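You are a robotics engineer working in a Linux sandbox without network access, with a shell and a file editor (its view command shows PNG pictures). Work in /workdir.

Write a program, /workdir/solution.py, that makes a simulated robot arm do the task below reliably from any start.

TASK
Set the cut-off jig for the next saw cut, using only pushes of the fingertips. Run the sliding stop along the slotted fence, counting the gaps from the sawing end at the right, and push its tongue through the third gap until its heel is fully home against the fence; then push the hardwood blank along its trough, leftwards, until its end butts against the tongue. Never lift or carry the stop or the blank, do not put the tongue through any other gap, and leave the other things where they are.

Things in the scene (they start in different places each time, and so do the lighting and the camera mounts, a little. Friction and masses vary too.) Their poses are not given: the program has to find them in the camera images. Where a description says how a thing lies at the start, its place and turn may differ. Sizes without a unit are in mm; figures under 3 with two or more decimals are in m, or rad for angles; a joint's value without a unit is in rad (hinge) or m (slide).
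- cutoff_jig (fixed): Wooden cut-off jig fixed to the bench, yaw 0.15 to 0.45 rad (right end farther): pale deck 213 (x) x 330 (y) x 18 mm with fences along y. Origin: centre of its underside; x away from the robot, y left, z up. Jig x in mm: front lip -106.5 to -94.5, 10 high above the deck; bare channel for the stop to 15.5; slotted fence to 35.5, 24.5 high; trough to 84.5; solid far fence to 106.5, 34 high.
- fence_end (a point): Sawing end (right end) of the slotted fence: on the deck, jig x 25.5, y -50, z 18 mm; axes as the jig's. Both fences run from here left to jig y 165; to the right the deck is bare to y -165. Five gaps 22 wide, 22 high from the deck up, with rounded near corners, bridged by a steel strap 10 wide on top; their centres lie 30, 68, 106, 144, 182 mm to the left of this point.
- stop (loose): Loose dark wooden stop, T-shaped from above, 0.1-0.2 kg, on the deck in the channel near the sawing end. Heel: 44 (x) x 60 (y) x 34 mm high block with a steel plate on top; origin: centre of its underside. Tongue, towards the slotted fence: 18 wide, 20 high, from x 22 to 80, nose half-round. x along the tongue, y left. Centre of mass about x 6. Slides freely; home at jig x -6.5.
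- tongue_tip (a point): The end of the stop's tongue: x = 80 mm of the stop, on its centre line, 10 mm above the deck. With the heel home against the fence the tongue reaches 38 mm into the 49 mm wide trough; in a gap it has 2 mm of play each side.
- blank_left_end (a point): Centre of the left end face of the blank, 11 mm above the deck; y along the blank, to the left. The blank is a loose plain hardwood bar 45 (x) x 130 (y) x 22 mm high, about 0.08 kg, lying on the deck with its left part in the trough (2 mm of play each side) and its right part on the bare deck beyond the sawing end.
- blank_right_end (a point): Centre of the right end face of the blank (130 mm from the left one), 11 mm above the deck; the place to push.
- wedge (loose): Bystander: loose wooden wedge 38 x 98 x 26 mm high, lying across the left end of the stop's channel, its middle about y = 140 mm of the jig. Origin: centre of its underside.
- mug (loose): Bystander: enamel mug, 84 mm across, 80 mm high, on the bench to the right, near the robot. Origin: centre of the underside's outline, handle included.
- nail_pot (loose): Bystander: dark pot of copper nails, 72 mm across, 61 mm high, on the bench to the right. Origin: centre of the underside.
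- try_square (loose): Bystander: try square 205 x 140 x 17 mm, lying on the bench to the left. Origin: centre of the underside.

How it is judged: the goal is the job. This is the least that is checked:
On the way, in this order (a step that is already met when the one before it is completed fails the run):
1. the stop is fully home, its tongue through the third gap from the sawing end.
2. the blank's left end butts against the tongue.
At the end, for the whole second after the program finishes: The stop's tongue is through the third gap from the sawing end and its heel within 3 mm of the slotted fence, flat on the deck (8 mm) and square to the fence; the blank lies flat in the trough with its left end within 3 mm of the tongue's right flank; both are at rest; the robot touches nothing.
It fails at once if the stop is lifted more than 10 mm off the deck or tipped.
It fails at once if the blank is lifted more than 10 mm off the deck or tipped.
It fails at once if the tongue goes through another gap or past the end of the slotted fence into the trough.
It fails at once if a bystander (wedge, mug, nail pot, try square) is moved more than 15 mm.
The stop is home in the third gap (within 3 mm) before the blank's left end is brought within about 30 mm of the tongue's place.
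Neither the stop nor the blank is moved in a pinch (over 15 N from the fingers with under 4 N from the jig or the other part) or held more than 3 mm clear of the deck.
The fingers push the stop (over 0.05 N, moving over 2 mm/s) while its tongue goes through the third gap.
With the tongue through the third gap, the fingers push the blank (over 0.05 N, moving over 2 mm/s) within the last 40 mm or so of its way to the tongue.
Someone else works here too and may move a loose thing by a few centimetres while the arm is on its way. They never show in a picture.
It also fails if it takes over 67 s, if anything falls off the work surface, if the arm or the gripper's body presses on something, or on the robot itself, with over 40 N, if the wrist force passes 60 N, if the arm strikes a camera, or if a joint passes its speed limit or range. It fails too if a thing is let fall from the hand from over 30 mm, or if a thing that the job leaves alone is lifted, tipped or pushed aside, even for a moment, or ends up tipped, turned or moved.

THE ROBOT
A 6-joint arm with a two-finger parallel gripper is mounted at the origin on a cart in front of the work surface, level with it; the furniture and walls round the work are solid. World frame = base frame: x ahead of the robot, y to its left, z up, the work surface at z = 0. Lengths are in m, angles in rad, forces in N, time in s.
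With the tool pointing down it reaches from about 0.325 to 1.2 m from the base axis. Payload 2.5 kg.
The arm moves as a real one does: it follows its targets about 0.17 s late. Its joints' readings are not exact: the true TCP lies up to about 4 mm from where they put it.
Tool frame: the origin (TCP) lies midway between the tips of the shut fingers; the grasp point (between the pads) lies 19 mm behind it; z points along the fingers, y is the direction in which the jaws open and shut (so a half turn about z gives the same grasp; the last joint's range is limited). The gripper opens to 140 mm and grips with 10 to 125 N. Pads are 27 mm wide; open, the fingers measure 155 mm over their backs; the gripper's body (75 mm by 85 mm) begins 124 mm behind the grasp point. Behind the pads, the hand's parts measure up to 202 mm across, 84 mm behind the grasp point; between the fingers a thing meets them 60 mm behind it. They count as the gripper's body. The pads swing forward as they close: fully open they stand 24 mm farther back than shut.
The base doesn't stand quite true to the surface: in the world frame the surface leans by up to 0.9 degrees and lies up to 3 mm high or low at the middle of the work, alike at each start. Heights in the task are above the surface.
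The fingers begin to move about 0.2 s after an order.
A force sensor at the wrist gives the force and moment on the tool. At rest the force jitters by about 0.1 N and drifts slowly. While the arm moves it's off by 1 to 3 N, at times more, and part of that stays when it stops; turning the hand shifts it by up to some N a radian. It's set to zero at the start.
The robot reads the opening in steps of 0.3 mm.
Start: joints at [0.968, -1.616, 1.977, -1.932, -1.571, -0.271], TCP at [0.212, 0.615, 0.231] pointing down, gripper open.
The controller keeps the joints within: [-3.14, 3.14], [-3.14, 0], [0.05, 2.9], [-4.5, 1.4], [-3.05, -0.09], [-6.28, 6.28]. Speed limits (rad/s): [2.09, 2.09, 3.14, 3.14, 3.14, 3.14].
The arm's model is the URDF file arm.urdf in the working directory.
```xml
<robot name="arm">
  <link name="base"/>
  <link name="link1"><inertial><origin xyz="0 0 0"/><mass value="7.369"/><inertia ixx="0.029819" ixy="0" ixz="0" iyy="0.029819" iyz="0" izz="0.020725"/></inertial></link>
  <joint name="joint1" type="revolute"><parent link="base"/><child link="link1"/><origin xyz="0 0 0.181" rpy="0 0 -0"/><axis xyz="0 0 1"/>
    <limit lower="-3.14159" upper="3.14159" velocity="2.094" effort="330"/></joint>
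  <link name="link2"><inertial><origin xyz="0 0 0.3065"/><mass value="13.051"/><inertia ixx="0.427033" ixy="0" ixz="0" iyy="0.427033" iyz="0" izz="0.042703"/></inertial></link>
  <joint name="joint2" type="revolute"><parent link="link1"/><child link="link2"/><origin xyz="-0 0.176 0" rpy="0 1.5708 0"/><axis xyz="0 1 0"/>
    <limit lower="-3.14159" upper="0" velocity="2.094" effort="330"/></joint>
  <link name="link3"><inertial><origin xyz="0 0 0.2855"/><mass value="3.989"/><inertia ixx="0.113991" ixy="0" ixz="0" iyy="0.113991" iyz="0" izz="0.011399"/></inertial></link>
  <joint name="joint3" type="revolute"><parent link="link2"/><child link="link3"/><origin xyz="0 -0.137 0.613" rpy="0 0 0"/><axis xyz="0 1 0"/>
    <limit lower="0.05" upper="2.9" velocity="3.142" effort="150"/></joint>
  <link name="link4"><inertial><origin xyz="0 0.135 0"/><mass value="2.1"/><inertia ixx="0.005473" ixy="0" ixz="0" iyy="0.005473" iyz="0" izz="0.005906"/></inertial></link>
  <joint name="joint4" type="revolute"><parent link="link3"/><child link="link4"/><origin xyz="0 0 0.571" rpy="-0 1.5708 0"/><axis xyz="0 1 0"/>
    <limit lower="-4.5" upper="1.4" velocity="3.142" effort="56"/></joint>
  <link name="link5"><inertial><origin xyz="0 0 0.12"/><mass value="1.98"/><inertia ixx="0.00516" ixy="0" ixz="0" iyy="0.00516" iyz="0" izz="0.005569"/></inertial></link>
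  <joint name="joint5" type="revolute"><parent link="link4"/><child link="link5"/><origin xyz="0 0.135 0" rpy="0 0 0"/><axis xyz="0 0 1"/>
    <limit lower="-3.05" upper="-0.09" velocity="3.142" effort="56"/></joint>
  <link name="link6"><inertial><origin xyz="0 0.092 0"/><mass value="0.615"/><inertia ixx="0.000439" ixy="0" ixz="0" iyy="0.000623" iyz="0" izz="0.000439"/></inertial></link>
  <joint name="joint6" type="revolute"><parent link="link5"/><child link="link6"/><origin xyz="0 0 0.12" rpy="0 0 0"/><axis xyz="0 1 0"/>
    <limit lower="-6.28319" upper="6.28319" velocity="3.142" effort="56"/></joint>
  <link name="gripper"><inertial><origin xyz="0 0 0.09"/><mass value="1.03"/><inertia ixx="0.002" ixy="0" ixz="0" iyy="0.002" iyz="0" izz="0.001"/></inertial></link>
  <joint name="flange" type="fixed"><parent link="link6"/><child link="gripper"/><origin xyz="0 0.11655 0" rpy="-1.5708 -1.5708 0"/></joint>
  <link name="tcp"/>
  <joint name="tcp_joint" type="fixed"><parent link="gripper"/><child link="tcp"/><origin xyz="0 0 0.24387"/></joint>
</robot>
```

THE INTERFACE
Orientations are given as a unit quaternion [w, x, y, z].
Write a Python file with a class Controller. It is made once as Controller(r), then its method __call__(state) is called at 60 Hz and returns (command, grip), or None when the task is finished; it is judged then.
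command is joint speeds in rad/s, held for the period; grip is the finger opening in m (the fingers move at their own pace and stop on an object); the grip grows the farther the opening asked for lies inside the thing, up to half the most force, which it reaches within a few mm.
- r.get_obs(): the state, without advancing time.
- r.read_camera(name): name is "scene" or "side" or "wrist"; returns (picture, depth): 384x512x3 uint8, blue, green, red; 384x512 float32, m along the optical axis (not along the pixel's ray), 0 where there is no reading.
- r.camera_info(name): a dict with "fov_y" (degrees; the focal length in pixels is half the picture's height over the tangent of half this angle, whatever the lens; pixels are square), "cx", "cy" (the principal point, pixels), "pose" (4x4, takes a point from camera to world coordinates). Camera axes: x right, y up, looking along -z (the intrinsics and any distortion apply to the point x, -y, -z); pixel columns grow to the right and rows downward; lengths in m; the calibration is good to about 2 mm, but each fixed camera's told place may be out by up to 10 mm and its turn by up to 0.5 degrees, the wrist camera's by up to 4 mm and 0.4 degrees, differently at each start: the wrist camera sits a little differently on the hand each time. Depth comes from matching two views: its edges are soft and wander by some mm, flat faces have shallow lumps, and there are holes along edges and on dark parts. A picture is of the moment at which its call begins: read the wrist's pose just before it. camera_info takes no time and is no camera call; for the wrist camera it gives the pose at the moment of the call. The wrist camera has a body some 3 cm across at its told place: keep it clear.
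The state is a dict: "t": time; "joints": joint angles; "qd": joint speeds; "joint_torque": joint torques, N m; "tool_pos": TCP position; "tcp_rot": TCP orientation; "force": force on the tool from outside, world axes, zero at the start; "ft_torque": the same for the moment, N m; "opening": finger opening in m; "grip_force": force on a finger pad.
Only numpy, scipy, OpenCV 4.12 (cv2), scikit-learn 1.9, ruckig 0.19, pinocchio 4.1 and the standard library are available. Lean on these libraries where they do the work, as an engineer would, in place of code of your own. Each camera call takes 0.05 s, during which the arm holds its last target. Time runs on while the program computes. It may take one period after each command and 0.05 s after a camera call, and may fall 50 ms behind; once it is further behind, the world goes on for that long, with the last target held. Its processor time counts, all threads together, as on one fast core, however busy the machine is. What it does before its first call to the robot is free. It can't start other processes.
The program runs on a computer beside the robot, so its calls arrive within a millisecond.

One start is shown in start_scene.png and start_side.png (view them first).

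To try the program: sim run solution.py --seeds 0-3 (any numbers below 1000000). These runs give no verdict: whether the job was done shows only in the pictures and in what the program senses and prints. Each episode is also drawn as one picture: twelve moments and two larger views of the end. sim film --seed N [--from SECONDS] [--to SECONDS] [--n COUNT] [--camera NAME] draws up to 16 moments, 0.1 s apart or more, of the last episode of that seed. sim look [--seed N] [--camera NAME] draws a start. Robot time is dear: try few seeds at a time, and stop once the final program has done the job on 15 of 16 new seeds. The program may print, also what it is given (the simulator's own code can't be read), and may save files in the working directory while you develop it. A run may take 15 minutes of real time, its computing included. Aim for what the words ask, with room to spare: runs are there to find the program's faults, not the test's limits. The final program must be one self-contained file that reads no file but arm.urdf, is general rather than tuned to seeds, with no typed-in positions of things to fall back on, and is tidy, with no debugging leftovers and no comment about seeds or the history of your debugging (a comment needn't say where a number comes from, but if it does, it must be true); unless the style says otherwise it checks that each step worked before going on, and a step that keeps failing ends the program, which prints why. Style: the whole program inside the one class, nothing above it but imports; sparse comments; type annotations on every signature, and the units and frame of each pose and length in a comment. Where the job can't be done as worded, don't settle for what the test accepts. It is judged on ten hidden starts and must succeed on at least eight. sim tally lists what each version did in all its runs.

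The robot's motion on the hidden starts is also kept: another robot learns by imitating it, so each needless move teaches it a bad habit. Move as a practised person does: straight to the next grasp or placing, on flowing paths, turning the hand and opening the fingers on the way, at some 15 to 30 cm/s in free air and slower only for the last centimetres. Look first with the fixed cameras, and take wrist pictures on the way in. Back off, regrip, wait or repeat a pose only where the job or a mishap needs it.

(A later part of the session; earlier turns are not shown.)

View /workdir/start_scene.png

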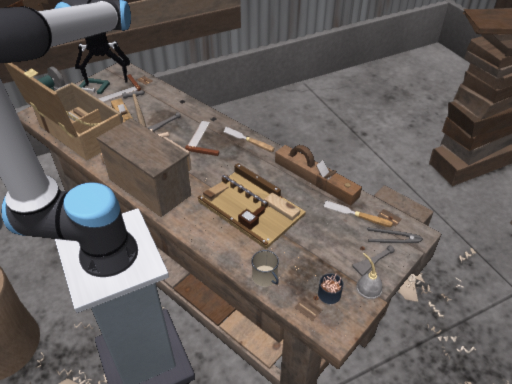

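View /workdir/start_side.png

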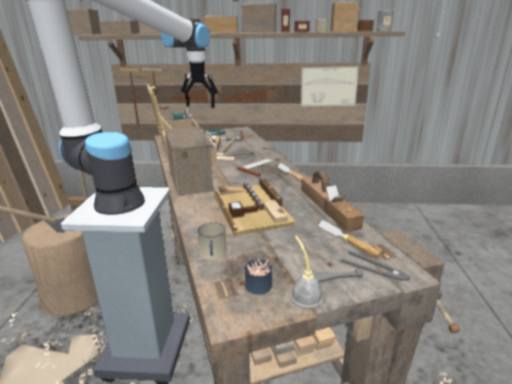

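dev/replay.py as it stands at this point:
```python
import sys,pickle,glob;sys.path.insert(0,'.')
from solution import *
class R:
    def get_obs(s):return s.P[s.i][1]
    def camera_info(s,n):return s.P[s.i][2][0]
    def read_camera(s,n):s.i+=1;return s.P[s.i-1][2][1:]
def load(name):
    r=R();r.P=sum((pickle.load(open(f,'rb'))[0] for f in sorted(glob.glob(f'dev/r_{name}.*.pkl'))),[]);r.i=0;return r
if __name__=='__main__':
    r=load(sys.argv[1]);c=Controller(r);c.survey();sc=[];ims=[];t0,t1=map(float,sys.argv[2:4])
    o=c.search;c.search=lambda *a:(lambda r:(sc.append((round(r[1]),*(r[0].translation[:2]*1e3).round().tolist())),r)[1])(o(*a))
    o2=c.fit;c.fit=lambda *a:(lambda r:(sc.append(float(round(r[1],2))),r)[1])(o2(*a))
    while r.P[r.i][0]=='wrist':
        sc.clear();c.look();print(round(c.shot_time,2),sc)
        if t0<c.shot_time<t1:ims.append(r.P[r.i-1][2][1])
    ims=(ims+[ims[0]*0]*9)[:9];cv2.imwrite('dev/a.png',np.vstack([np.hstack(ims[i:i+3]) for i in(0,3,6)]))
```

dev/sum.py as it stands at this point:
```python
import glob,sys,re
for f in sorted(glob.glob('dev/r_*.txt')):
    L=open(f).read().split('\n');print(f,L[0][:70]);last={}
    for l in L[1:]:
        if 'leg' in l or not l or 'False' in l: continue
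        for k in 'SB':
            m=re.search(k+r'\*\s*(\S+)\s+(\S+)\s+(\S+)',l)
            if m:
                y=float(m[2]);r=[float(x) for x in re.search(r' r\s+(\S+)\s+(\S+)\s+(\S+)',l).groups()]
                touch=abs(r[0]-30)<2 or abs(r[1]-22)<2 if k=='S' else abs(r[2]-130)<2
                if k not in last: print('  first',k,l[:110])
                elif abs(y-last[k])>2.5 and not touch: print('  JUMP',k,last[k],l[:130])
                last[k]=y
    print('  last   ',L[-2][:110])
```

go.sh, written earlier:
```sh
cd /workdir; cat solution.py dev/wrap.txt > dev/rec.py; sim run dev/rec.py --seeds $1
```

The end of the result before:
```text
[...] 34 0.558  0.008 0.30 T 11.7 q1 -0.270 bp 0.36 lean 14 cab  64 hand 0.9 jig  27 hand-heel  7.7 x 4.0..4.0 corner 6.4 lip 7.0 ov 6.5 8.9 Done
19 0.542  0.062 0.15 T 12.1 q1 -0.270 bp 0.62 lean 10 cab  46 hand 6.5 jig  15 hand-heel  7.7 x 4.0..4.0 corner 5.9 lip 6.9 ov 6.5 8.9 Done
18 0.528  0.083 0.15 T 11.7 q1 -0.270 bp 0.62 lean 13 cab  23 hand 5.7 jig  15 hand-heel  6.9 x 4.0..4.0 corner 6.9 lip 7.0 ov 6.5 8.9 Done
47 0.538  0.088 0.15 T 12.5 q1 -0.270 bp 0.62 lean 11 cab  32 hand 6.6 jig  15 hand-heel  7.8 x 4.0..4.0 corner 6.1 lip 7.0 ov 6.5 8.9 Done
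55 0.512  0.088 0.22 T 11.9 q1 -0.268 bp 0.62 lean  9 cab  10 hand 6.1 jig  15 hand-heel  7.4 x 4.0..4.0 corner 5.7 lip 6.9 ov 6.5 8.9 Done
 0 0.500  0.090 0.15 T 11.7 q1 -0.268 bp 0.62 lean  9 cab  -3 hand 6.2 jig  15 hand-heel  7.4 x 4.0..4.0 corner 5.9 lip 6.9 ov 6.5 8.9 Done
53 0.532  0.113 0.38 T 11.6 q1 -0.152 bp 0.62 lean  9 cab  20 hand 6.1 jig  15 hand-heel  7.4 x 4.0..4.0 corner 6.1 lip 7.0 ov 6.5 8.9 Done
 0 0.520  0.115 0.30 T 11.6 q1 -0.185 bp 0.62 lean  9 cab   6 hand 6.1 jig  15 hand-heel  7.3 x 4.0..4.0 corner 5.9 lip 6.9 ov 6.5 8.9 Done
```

```bash
cd /workdir; OMP_NUM_THREADS=1 OPENBLAS_NUM_THREADS=1 python3 - <<'E' | head -32
import sys;sys.path.insert(0,'dev')
from replay import *
import cProfile,pstats
r=load('512_587');c=Controller(r);c.survey()
def go():
    while r.P[r.i][0]=='wrist':c.look()
p=cProfile.Profile();p.runcall(go);print(r.i);pstats.Stats(p).sort_stats('tottime').print_stats(12)
E
```

```text
48
         111442 function calls in 1.958 seconds

   Ordered by: internal time
   List reduced from 126 to 12 due to restriction <12>

   ncalls  tottime  percall  cumtime  percall filename:lineno(function)
      532    1.037    0.002    1.037    0.002 {matchTemplate}
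      108    0.118    0.001    0.271    0.003 /workdir/solution.py:550(fit)
      587    0.114    0.000    0.114    0.000 /workdir/solution.py:594(apply)
       45    0.108    0.002    1.957    0.043 /workdir/solution.py:380(look)
       46    0.064    0.001    0.119    0.003 /workdir/solution.py:468(level)
      126    0.057    0.000    0.084    0.001 /workdir/solution.py:485(without)
       45    0.044    0.001    0.140    0.003 /workdir/solution.py:416(view)
       88    0.035    0.000    0.042    0.000 /workdir/solution.py:521(raster)
      648    0.030    0.000    0.030    0.000 {remap}
     2574    0.027    0.000    0.027    0.000 {method 'reduce' of 'numpy.ufunc' objects}
       45    0.026    0.001    0.026    0.001 {method 'nonzero' of 'numpy.ndarray' objects}
```

```bash
cd /workdir; rm -f dev/r_*; sh dev/go.sh 16,18 | grep -v -e printed; sed -i 's/d < 0.055 and (p is s.stop or s.stop_home())/d < 0.10 and (p is s.stop or s.due() == s.push_blank)/; s/np.array(p.edge)/(s.stop_side if p is s.stop else s.blank_end).point/' dev/fake.txt; cat solution.py dev/wrap.txt dev/fake.txt > dev/rec2.py; sim run dev/rec2.py --seeds 15 | grep -v printed; python3 dev/sum.py; cut -c1-140 dev/r_527_582.txt | sed -n 6,45p; grep -h -A7 TRUTH dev/r_*.txt | cut -c1-140; cut -c1-140 dev/r_45*.txt | sed -n 12,32p
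```

```text
seed 16: ran (14.74 s, 0.06 s of it while the program computed)
  peaks (forces smoothed over 0.04 s; joint_speed as a share of its limit): {'wrist_N': 1.87, 'joint_speed': 0.3}
    Done: heel -0.2 mm from the fence, blank -0.0 mm from the tongue, as seen by the wrist camera
    452_377 legs 16 failed 0 minq1 -0.289
seed 18: ran (16.31 s, 0.06 s of it while the program computed)
  peaks (forces smoothed over 0.04 s; joint_speed as a share of its limit): {'wrist_N': 3.77, 'joint_speed': 0.27}
    Done: heel -0.0 mm from the fence, blank -0.2 mm from the tongue, as seen by the wrist camera
    527_582 legs 21 failed 0 minq1 -0.27
seed 16 drawn, picture: /workdir/pics/film_92_16.png
seed 18 drawn, picture: /workdir/pics/film_92_18.png
2 run
seed 15: ran (14.5 s, 0.12 s of it while the program computed)
  peaks (forces smoothed over 0.04 s; joint_speed as a share of its limit): {'wrist_N': 7.37, 'joint_speed': 0.23}
    Done: heel 0.4 mm from the fence, blank -0.9 mm from the tongue, as seen by the wrist camera
    597_397 legs 18 failed 0 minq1 -0.275
seed 15 drawn, picture: /workdir/pics/film_93_15.png
1 run
dev/r_452_377.txt 0.15 survey  452.5 -122.5  225 |  -70.0  -58.0    0 |   60.0  -58.0   
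  first B  2.57 J* 454.2 -138.8  256 20.6 S  -70.0  -58.0    0 B*  59.6  -58.9   13 tcp    1  241 213 r -251.3  -9.5 -18
  first S  3.03 J* 453.6 -137.8  255 20.3 S* -69.4  -64.6   27 B*  59.5  -58.9   11 tcp  -11  102 188 r -79.8  20.1  -1.
  last    13.18 J* 452.1 -136.9  253 19.7 S*  -6.3   57.9    0 B*  61.0  -16.1   -5 tcp   57  -69  78 r 139.3 -63.7 137.
dev/r_527_582.txt 0.21 survey  527.5   82.5  150 |  -70.0   23.0    0 |   60.0  -79.0   
  first S  2.59 J* 518.8   72.5  173 18.2 S* -62.2   17.1    2 B   60.0  -79.0    0 tcp   -9  121 174 r -108.7 -32.6 -13
  first B  3.06 J* 518.5   72.6  173 17.5 S* -62.3   16.8    5 B*  59.5  -89.6   -8 tcp  -38   28 118 r -15.6 -13.2 -55.
  last    14.81 J* 518.5   74.9  172 18.4 S*  -6.5   57.4   10 B*  59.8  -16.0    2 tcp   58  -67  71 r 116.0 -72.5 109.
dev/r_597_397.txt 0.20 survey  597.5 -102.5  150 |  -70.0  -49.0    0 |   60.0  -40.0   
  first B  3.27 J* 592.8 -110.2  160 18.8 S  -70.0  -19.0    0 B*  60.4  -50.6  -10 tcp  -15  107 183 r -94.2 -18.3 -57.
  first S  3.50 J* 592.9 -109.4  159 18.2 S* -69.2  -59.9    9 B*  60.4  -51.3   -2 tcp  -29   61 160 r -89.0  -6.7 -10.
  JUMP B -49.9 10.23 J* 595.2 -107.4  163 18.7 S*  -5.1   57.2   -1 B*  59.8  -46.9  -23 tcp   -3  -21  64 r  73.7  -9.0  38.4 F [-1.3 -1.2  0.5]
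  JUMP B -46.9 10.47 J* 595.0 -107.7  161 18.0 S*  -4.7   57.7    1 B*  60.6  -51.3   -9 tcp   26  -64  67 r 121.1 -36.4  82.1 F [-0.6  0.5  0.6]
  last    12.97 J* 593.5 -104.4  160 18.8 S*  -6.9   56.6    9 B*  60.7  -16.1   -8 tcp   58  -66  77 r 124.9 -70.6 121.
 2.36 J  527.5   82.5  150 18.0 S  -70.0   23.0    0 B   60.0  -79.0    0 tcp    0    0   0 r  23.0 -70.0 -14.0 F [0.6 0.2 2.3] 38ms
 2.59 J* 518.8   72.5  173 18.2 S* -62.2   17.1    2 B   60.0  -79.0    0 tcp   -9  121 174 r -108.7 -32.6 -139.0 F [0.2 0.3 1.3] 92ms
 2.83 J* 518.6   72.7  173 18.3 S* -62.0   16.9    7 B   60.0  -79.0    0 tcp  -23   79 145 r -66.7 -22.5 -96.6 F [0.8 0.8 1.1] 44ms
 3.06 J* 518.5   72.6  173 17.5 S* -62.3   16.8    5 B*  59.5  -89.6   -8 tcp  -38   28 118 r -15.6 -13.2 -55.8 F [-0.  -1.3  1.1] 57ms
 3.29 J* 518.4   72.9  173 17.3 S* -62.1   17.0    4 B*  60.0  -89.6    5 tcp  -53  -14  91 r  25.0  -5.7 -15.0 F [-0.1 -0.8  1.4] 69ms
 3.34 leg come_down 0.22
 3.52 J* 518.7   73.6  172 17.7 S* -62.1   16.9    6 B*  60.1  -89.5    7 tcp  -61  -35  76 r  44.3  -2.3   4.6 F [-0.5 -0.8  0.1] 55ms
 3.76 J* 519.0   74.5  172 18.0 S* -62.3   17.0    2 B*  60.0  -89.7    3 tcp  -54  -30  74 r  38.8 -12.6  -1.2 F [-0.4 -1.2 -0.6] 51ms
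 3.99 J* 519.2   74.7  172 18.0 S* -62.1   17.0    4 B*  59.5  -89.7  -12 tcp  -32   -5  75 r  14.7 -41.2 -25.3 F [-0.9 -0.6 -0.1] 49ms
 4.04 leg come_down 0.13
 4.22 J* 518.7   74.2  171 18.1 S* -62.1   17.1    5 B   59.5  -89.7  -12 tcp  -18   11  76 r  -1.5 -59.8 -41.5 F [ 0.5  0.4 -0.5] 63ms
 4.44 leg push 0.025
 4.46 J* 518.3   74.1  171 17.6 S* -62.1   17.0    5 B   59.5  -89.7  -12 tcp  -15   13  62 r  -5.8 -62.9 -45.8 F [-0.6 -0.4  0.3] 50ms
 4.69 J* 518.4   74.0  171 17.7 S* -62.1   17.0    6 B   59.5  -89.7  -12 tcp  -16   13  36 r  -9.6 -61.8 -49.6 F [ 0.6 -0.5 -0.4] 67ms
 4.92 J* 518.3   74.0  171 18.2 S* -62.1   16.9    7 B   59.5  -89.7  -12 tcp  -21   13  27 r -10.9 -56.9 -50.8 F [ 0.3 -0.4  0.1] 69ms
 5.16 J* 518.3   74.0  171 18.3 S* -63.8   17.0    3 B   59.5  -89.7  -12 tcp  -26   13  27 r -10.8 -52.9 -50.7 F [ 0.  -0.4 -0.4] 62ms
 5.39 J* 518.3   74.0  171 18.2 S* -69.3   17.0    1 B   59.5  -89.7  -12 tcp  -32   13  27 r -10.7 -53.1 -50.7 F [ 0.2 -0.4 -0.2] 50ms
 5.44 leg lift_off 0.15
 5.62 J* 518.4   74.0  171 18.3 S* -70.8   16.9    4 B   59.5  -89.7  -12 tcp  -33   13  28 r -10.8 -53.1 -50.6 F [ 0.2 -0.5 -0.8] 51ms
 5.69 leg come_down 0.22
 5.86 J* 518.5   74.0  171 19.0 S* -70.8   17.2    1 B   59.5  -89.7  -12 tcp  -31   13  43 r  -8.1 -55.6 -48.2 F [-0.5 -0.2 -0.6] 65ms
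 6.09 J* 518.1   73.3  171 18.1 S* -70.8   17.0    2 B*  59.4  -89.4   -7 tcp  -34    6  63 r   1.9 -50.9 -37.8 F [-0.6  1.   0.3] 76ms
 6.33 J* 518.0   73.2  171 17.6 S* -70.8   16.9   -0 B*  59.7  -89.8   -4 tcp  -54  -18  71 r  26.2 -24.9 -13.7 F [-1.5  0.5 -0. ] 73ms
 6.38 leg come_down 0.13
 6.56 J* 518.4   73.6  171 17.7 S* -70.8   17.0   -1 B*  60.0  -89.5    5 tcp  -69  -35  73 r  43.6  -5.2   3.8 F [-0.1 -1.   0.7] 65ms
 6.78 leg push 0.08
 6.79 J* 518.6   73.9  172 17.4 S* -70.7   17.1   -2 B*  59.8  -89.5    4 tcp  -71  -37  59 r  44.5  -6.8   4.6 F [0.1 0.  0.9] 53ms
 7.03 J* 518.7   74.2  173 17.6 S* -70.7   17.3   -4 B*  59.7  -89.6    2 tcp  -72  -36  33 r  39.9 -15.9  -0.3 F [-1.  -1.  -0.9] 53ms
 7.26 J* 518.7   74.6  173 18.1 S* -70.4   20.0  -11 B*  59.5  -89.6    1 tcp  -71  -25  24 r  30.1 -19.3 -12.8 F [-1.1 -1.4  1. ] 50ms
 7.31 leg push 0.025
 7.49 J* 518.7   74.6  174 18.3 S* -69.7   37.7  -10 B*  59.1  -89.6   -5 tcp  -70   -8  23 r  30.1 -19.5 -30.5 F [ 0.3 -0.6  1.5] 52ms
 7.72 J* 518.7   74.5  174 18.4 S* -69.7   49.6   -7 B*  59.4  -89.6    0 tcp  -70    4  24 r  30.1 -19.5 -42.4 F [ 0.1 -0.4  0. ] 52ms
 7.96 J* 518.8   74.2  174 18.3 S* -69.8   55.7   -7 B*  59.0  -89.5   -7 tcp  -70   11  24 r  30.1 -19.5 -48.4 F [-0.2 -0.9 -0. ] 54ms
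 8.01 leg run_stop_along 0.15
 8.19 J* 518.7   74.0  174 18.3 S* -69.9   57.0   -8 B*  59.2  -89.5   -2 tcp  -71   12  24 r  30.1 -19.1 -49.7 F [-0.2 -0.4  0.5] 55ms
 8.43 J* 517.8   73.8  171 18.1 S* -69.8   56.7   -4 B*  60.3  -89.3    3 tcp  -87    9  25 r  32.6  -3.8 -46.7 F [-0.7 -0.8  0.3] 69ms
 8.47 leg push_stop_home 0.13
 8.66 J* 518.3   74.1  173 17.9 S* -70.1   56.8   -6 B   60.3  -89.3    3 tcp -117    7  27 r  35.6  24.4 -43.7 F [-0.  -0.6  0.1] 65ms
 8.86 leg push 0.08
 8.89 J* 518.7   75.0  176 18.3 S* -69.8   56.7   -3 B   60.3  -89.3    3 tcp -127   20  28 r  22.3  33.3 -56.8 F [ 0.3 -1.  -1. ] 49ms
leg TRUTH stop 0.08112682069784098
 4.20 J* 593.5 -107.8  160 17.1 S* -69.5  -59.1   -6 B*  59.9  -51.1   -1 tcp  -68  -75  89 r  33.8  10.6 114.2 F [-1. -0. -1.] 62ms
 4.28 leg come_down 0.13
 4.43 J* 594.0 -107.2  156 17.4 S* -69.2  -59.8   -2 B*  59.8  -50.8    9 tcp  -73 -105  81 r  63.1  14.8 145.9 F [ 0.  -1.5  0.2] 57ms
 4.67 J* 594.1 -106.5  158 16.4 S* -69.3  -58.4   -3 B*  59.8  -51.0    7 tcp  -74 -118  70 r  71.3  10.3 153.4 F [ 0.2 -0.6  0.1] 44ms
 4.72 leg push 0.08
 4.90 J* 594.0 -105.4  160 17.0 S* -69.1  -58.5   -0 B*  59.7  -51.9    6 tcp  -74 -120  43 r  50.9  -7.0 132.3 F [ 1.1 -0.8 -0.7] 71ms
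 5.13 J* 593.7 -104.5  162 17.7 S* -69.4  -58.7   -3 B*  59.7  -51.4    4 tcp  -74 -111  30 r  32.4 -15.8 113.8 F [-0.4 -0.7 -0.3] 50ms
--
leg TRUTH blank 0.0956497466125485
10.47 J* 595.0 -107.7  161 18.0 S*  -4.7   57.7    1 B*  60.6  -51.3   -9 tcp   26  -64  67 r 121.1 -36.4  82.1 F [-0.6  0.5  0.6] 63ms
10.58 leg come_down 0.13
10.68 J* 595.3 -107.1  155 17.8 S   -4.7   57.7    1 B*  60.1  -49.6    5 tcp   47 -113  68 r 174.4 -56.2 138.9 F [-0.2  1.2 -0.5] 57ms
10.90 J* 594.1 -106.3  156 16.2 S   -4.7   57.7    1 B*  60.4  -51.1    9 tcp   56 -142  64 r 203.0 -66.1 167.1 F [ 0.6 -0.6  0.1] 47ms
10.98 leg push 0.08
11.13 J* 594.2 -104.9  157 16.7 S   -4.7   57.7    1 B*  60.2  -50.9    7 tcp   57 -145  38 r 189.2 -76.1 153.6 F [-0.6  0.8 -0.2] 66ms
11.37 J* 593.8 -104.3  158 17.1 S   -4.7   57.7    1 B*  60.2  -51.1    8 tcp   56 -140  19 r 171.4 -82.6 135.4 F [-0.1 -0.4 -0.9] 61ms
 4.03 leg come_down 0.13
 4.20 J* 452.0 -135.8  260 20.1 S* -69.6  -64.7   27 B*  59.1  -58.7    3 tcp  -75 -120  89 r 117.6  54.7 208.0 F [-0.2 -1.4  0.4] 61ms
 4.43 J* 452.0 -135.9  257 20.0 S* -69.5  -64.9   30 B*  59.3  -58.5    5 tcp  -78 -129  71 r  99.8  37.2 191.1 F [-0.5 -0.2  1.6] 50ms
 4.48 leg push 0.08
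 4.67 J* 452.1 -135.7  255 20.0 S* -69.5  -64.8   32 B*  59.2  -58.9    7 tcp  -78 -129  45 r  55.6   3.7 146.6 F [-0.6 -0.6  0.2] 61ms
 4.90 J* 452.1 -135.9  257 20.0 S* -69.7  -64.6   31 B*  59.1  -58.8    4 tcp  -78 -121  35 r  32.5  -8.6 122.1 F [ 0.6 -0.8  0. ] 69ms
 5.13 J* 452.1 -135.7  254 20.2 S* -67.9  -51.0   -2 B*  59.0  -58.7    5 tcp  -77 -104  34 r  29.3  -9.4 102.9 F [ 0.2 -0.5  0.9] 66ms
 5.37 J* 452.2 -136.1  256 20.2 S* -67.7  -33.4   -3 B*  58.9  -58.6    2 tcp  -76  -85  33 r  29.3 -10.3  83.1 F [-0.6 -0.1  0.3] 51ms
 5.60 J* 452.2 -136.4  255 20.2 S* -67.0  -15.3   -6 B*  59.0  -58.9    3 tcp  -75  -66  32 r  29.4 -10.9  62.9 F [-0.2 -0.7  0.6] 51ms
 5.83 J* 452.2 -136.4  254 20.2 S* -66.5    2.2   -2 B*  59.0  -58.8    3 tcp  -74  -47  31 r  29.4 -11.6  43.9 F [ 0.  -0.8  0.3] 53ms
 6.07 J* 452.2 -136.7  254 20.2 S* -66.0   20.5   -3 B*  59.0  -58.8    4 tcp  -73  -29  30 r  29.5 -12.1  24.2 F [0.1 0.2 0.2] 76ms
 6.12 leg push 0.025
 6.30 J* 452.2 -136.8  254 20.2 S* -65.7   38.2   -5 B*  59.0  -59.0    3 tcp  -72  -10  30 r  29.5 -12.7   5.0 F [-0.2 -0.3  0.8] 74ms
 6.53 J* 452.2 -136.7  254 20.4 S* -65.1   49.5   -7 B*  58.9  -59.0    1 tcp  -72    1  29 r  29.6 -12.6  -6.8 F [ 0.4 -1.1  0.3] 51ms
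 6.77 J* 452.3 -136.8  254 20.4 S* -65.0   55.4   -9 B*  58.8  -58.9    1 tcp  -72    7  29 r  29.7 -12.6 -13.0 F [ 0.1 -0.7 -0.1] 73ms
 6.82 leg run_stop_along 0.15
 7.00 J* 452.3 -136.7  254 20.5 S* -64.9   56.7  -10 B*  58.9  -59.1    2 tcp  -72    9  29 r  29.7 -12.0 -14.3 F [ 0.8 -0.6  0.6] 76ms
 7.23 J* 452.2 -136.8  255 20.3 S* -64.9   56.8  -10 B*  59.0  -59.1    3 tcp  -89    5  30 r  32.9   4.9 -10.6 F [ 0.4 -0.3  0. ] 69ms
 7.28 leg push_stop_home 0.13
 7.47 J* 452.1 -136.4  254 20.7 S* -64.7   56.6   -9 B*  59.1  -58.3    6 tcp -117    1  30 r  35.8  32.4  -5.6 F [-0.5 -0.8  0.4] 49ms
 7.68 leg push 0.08
```

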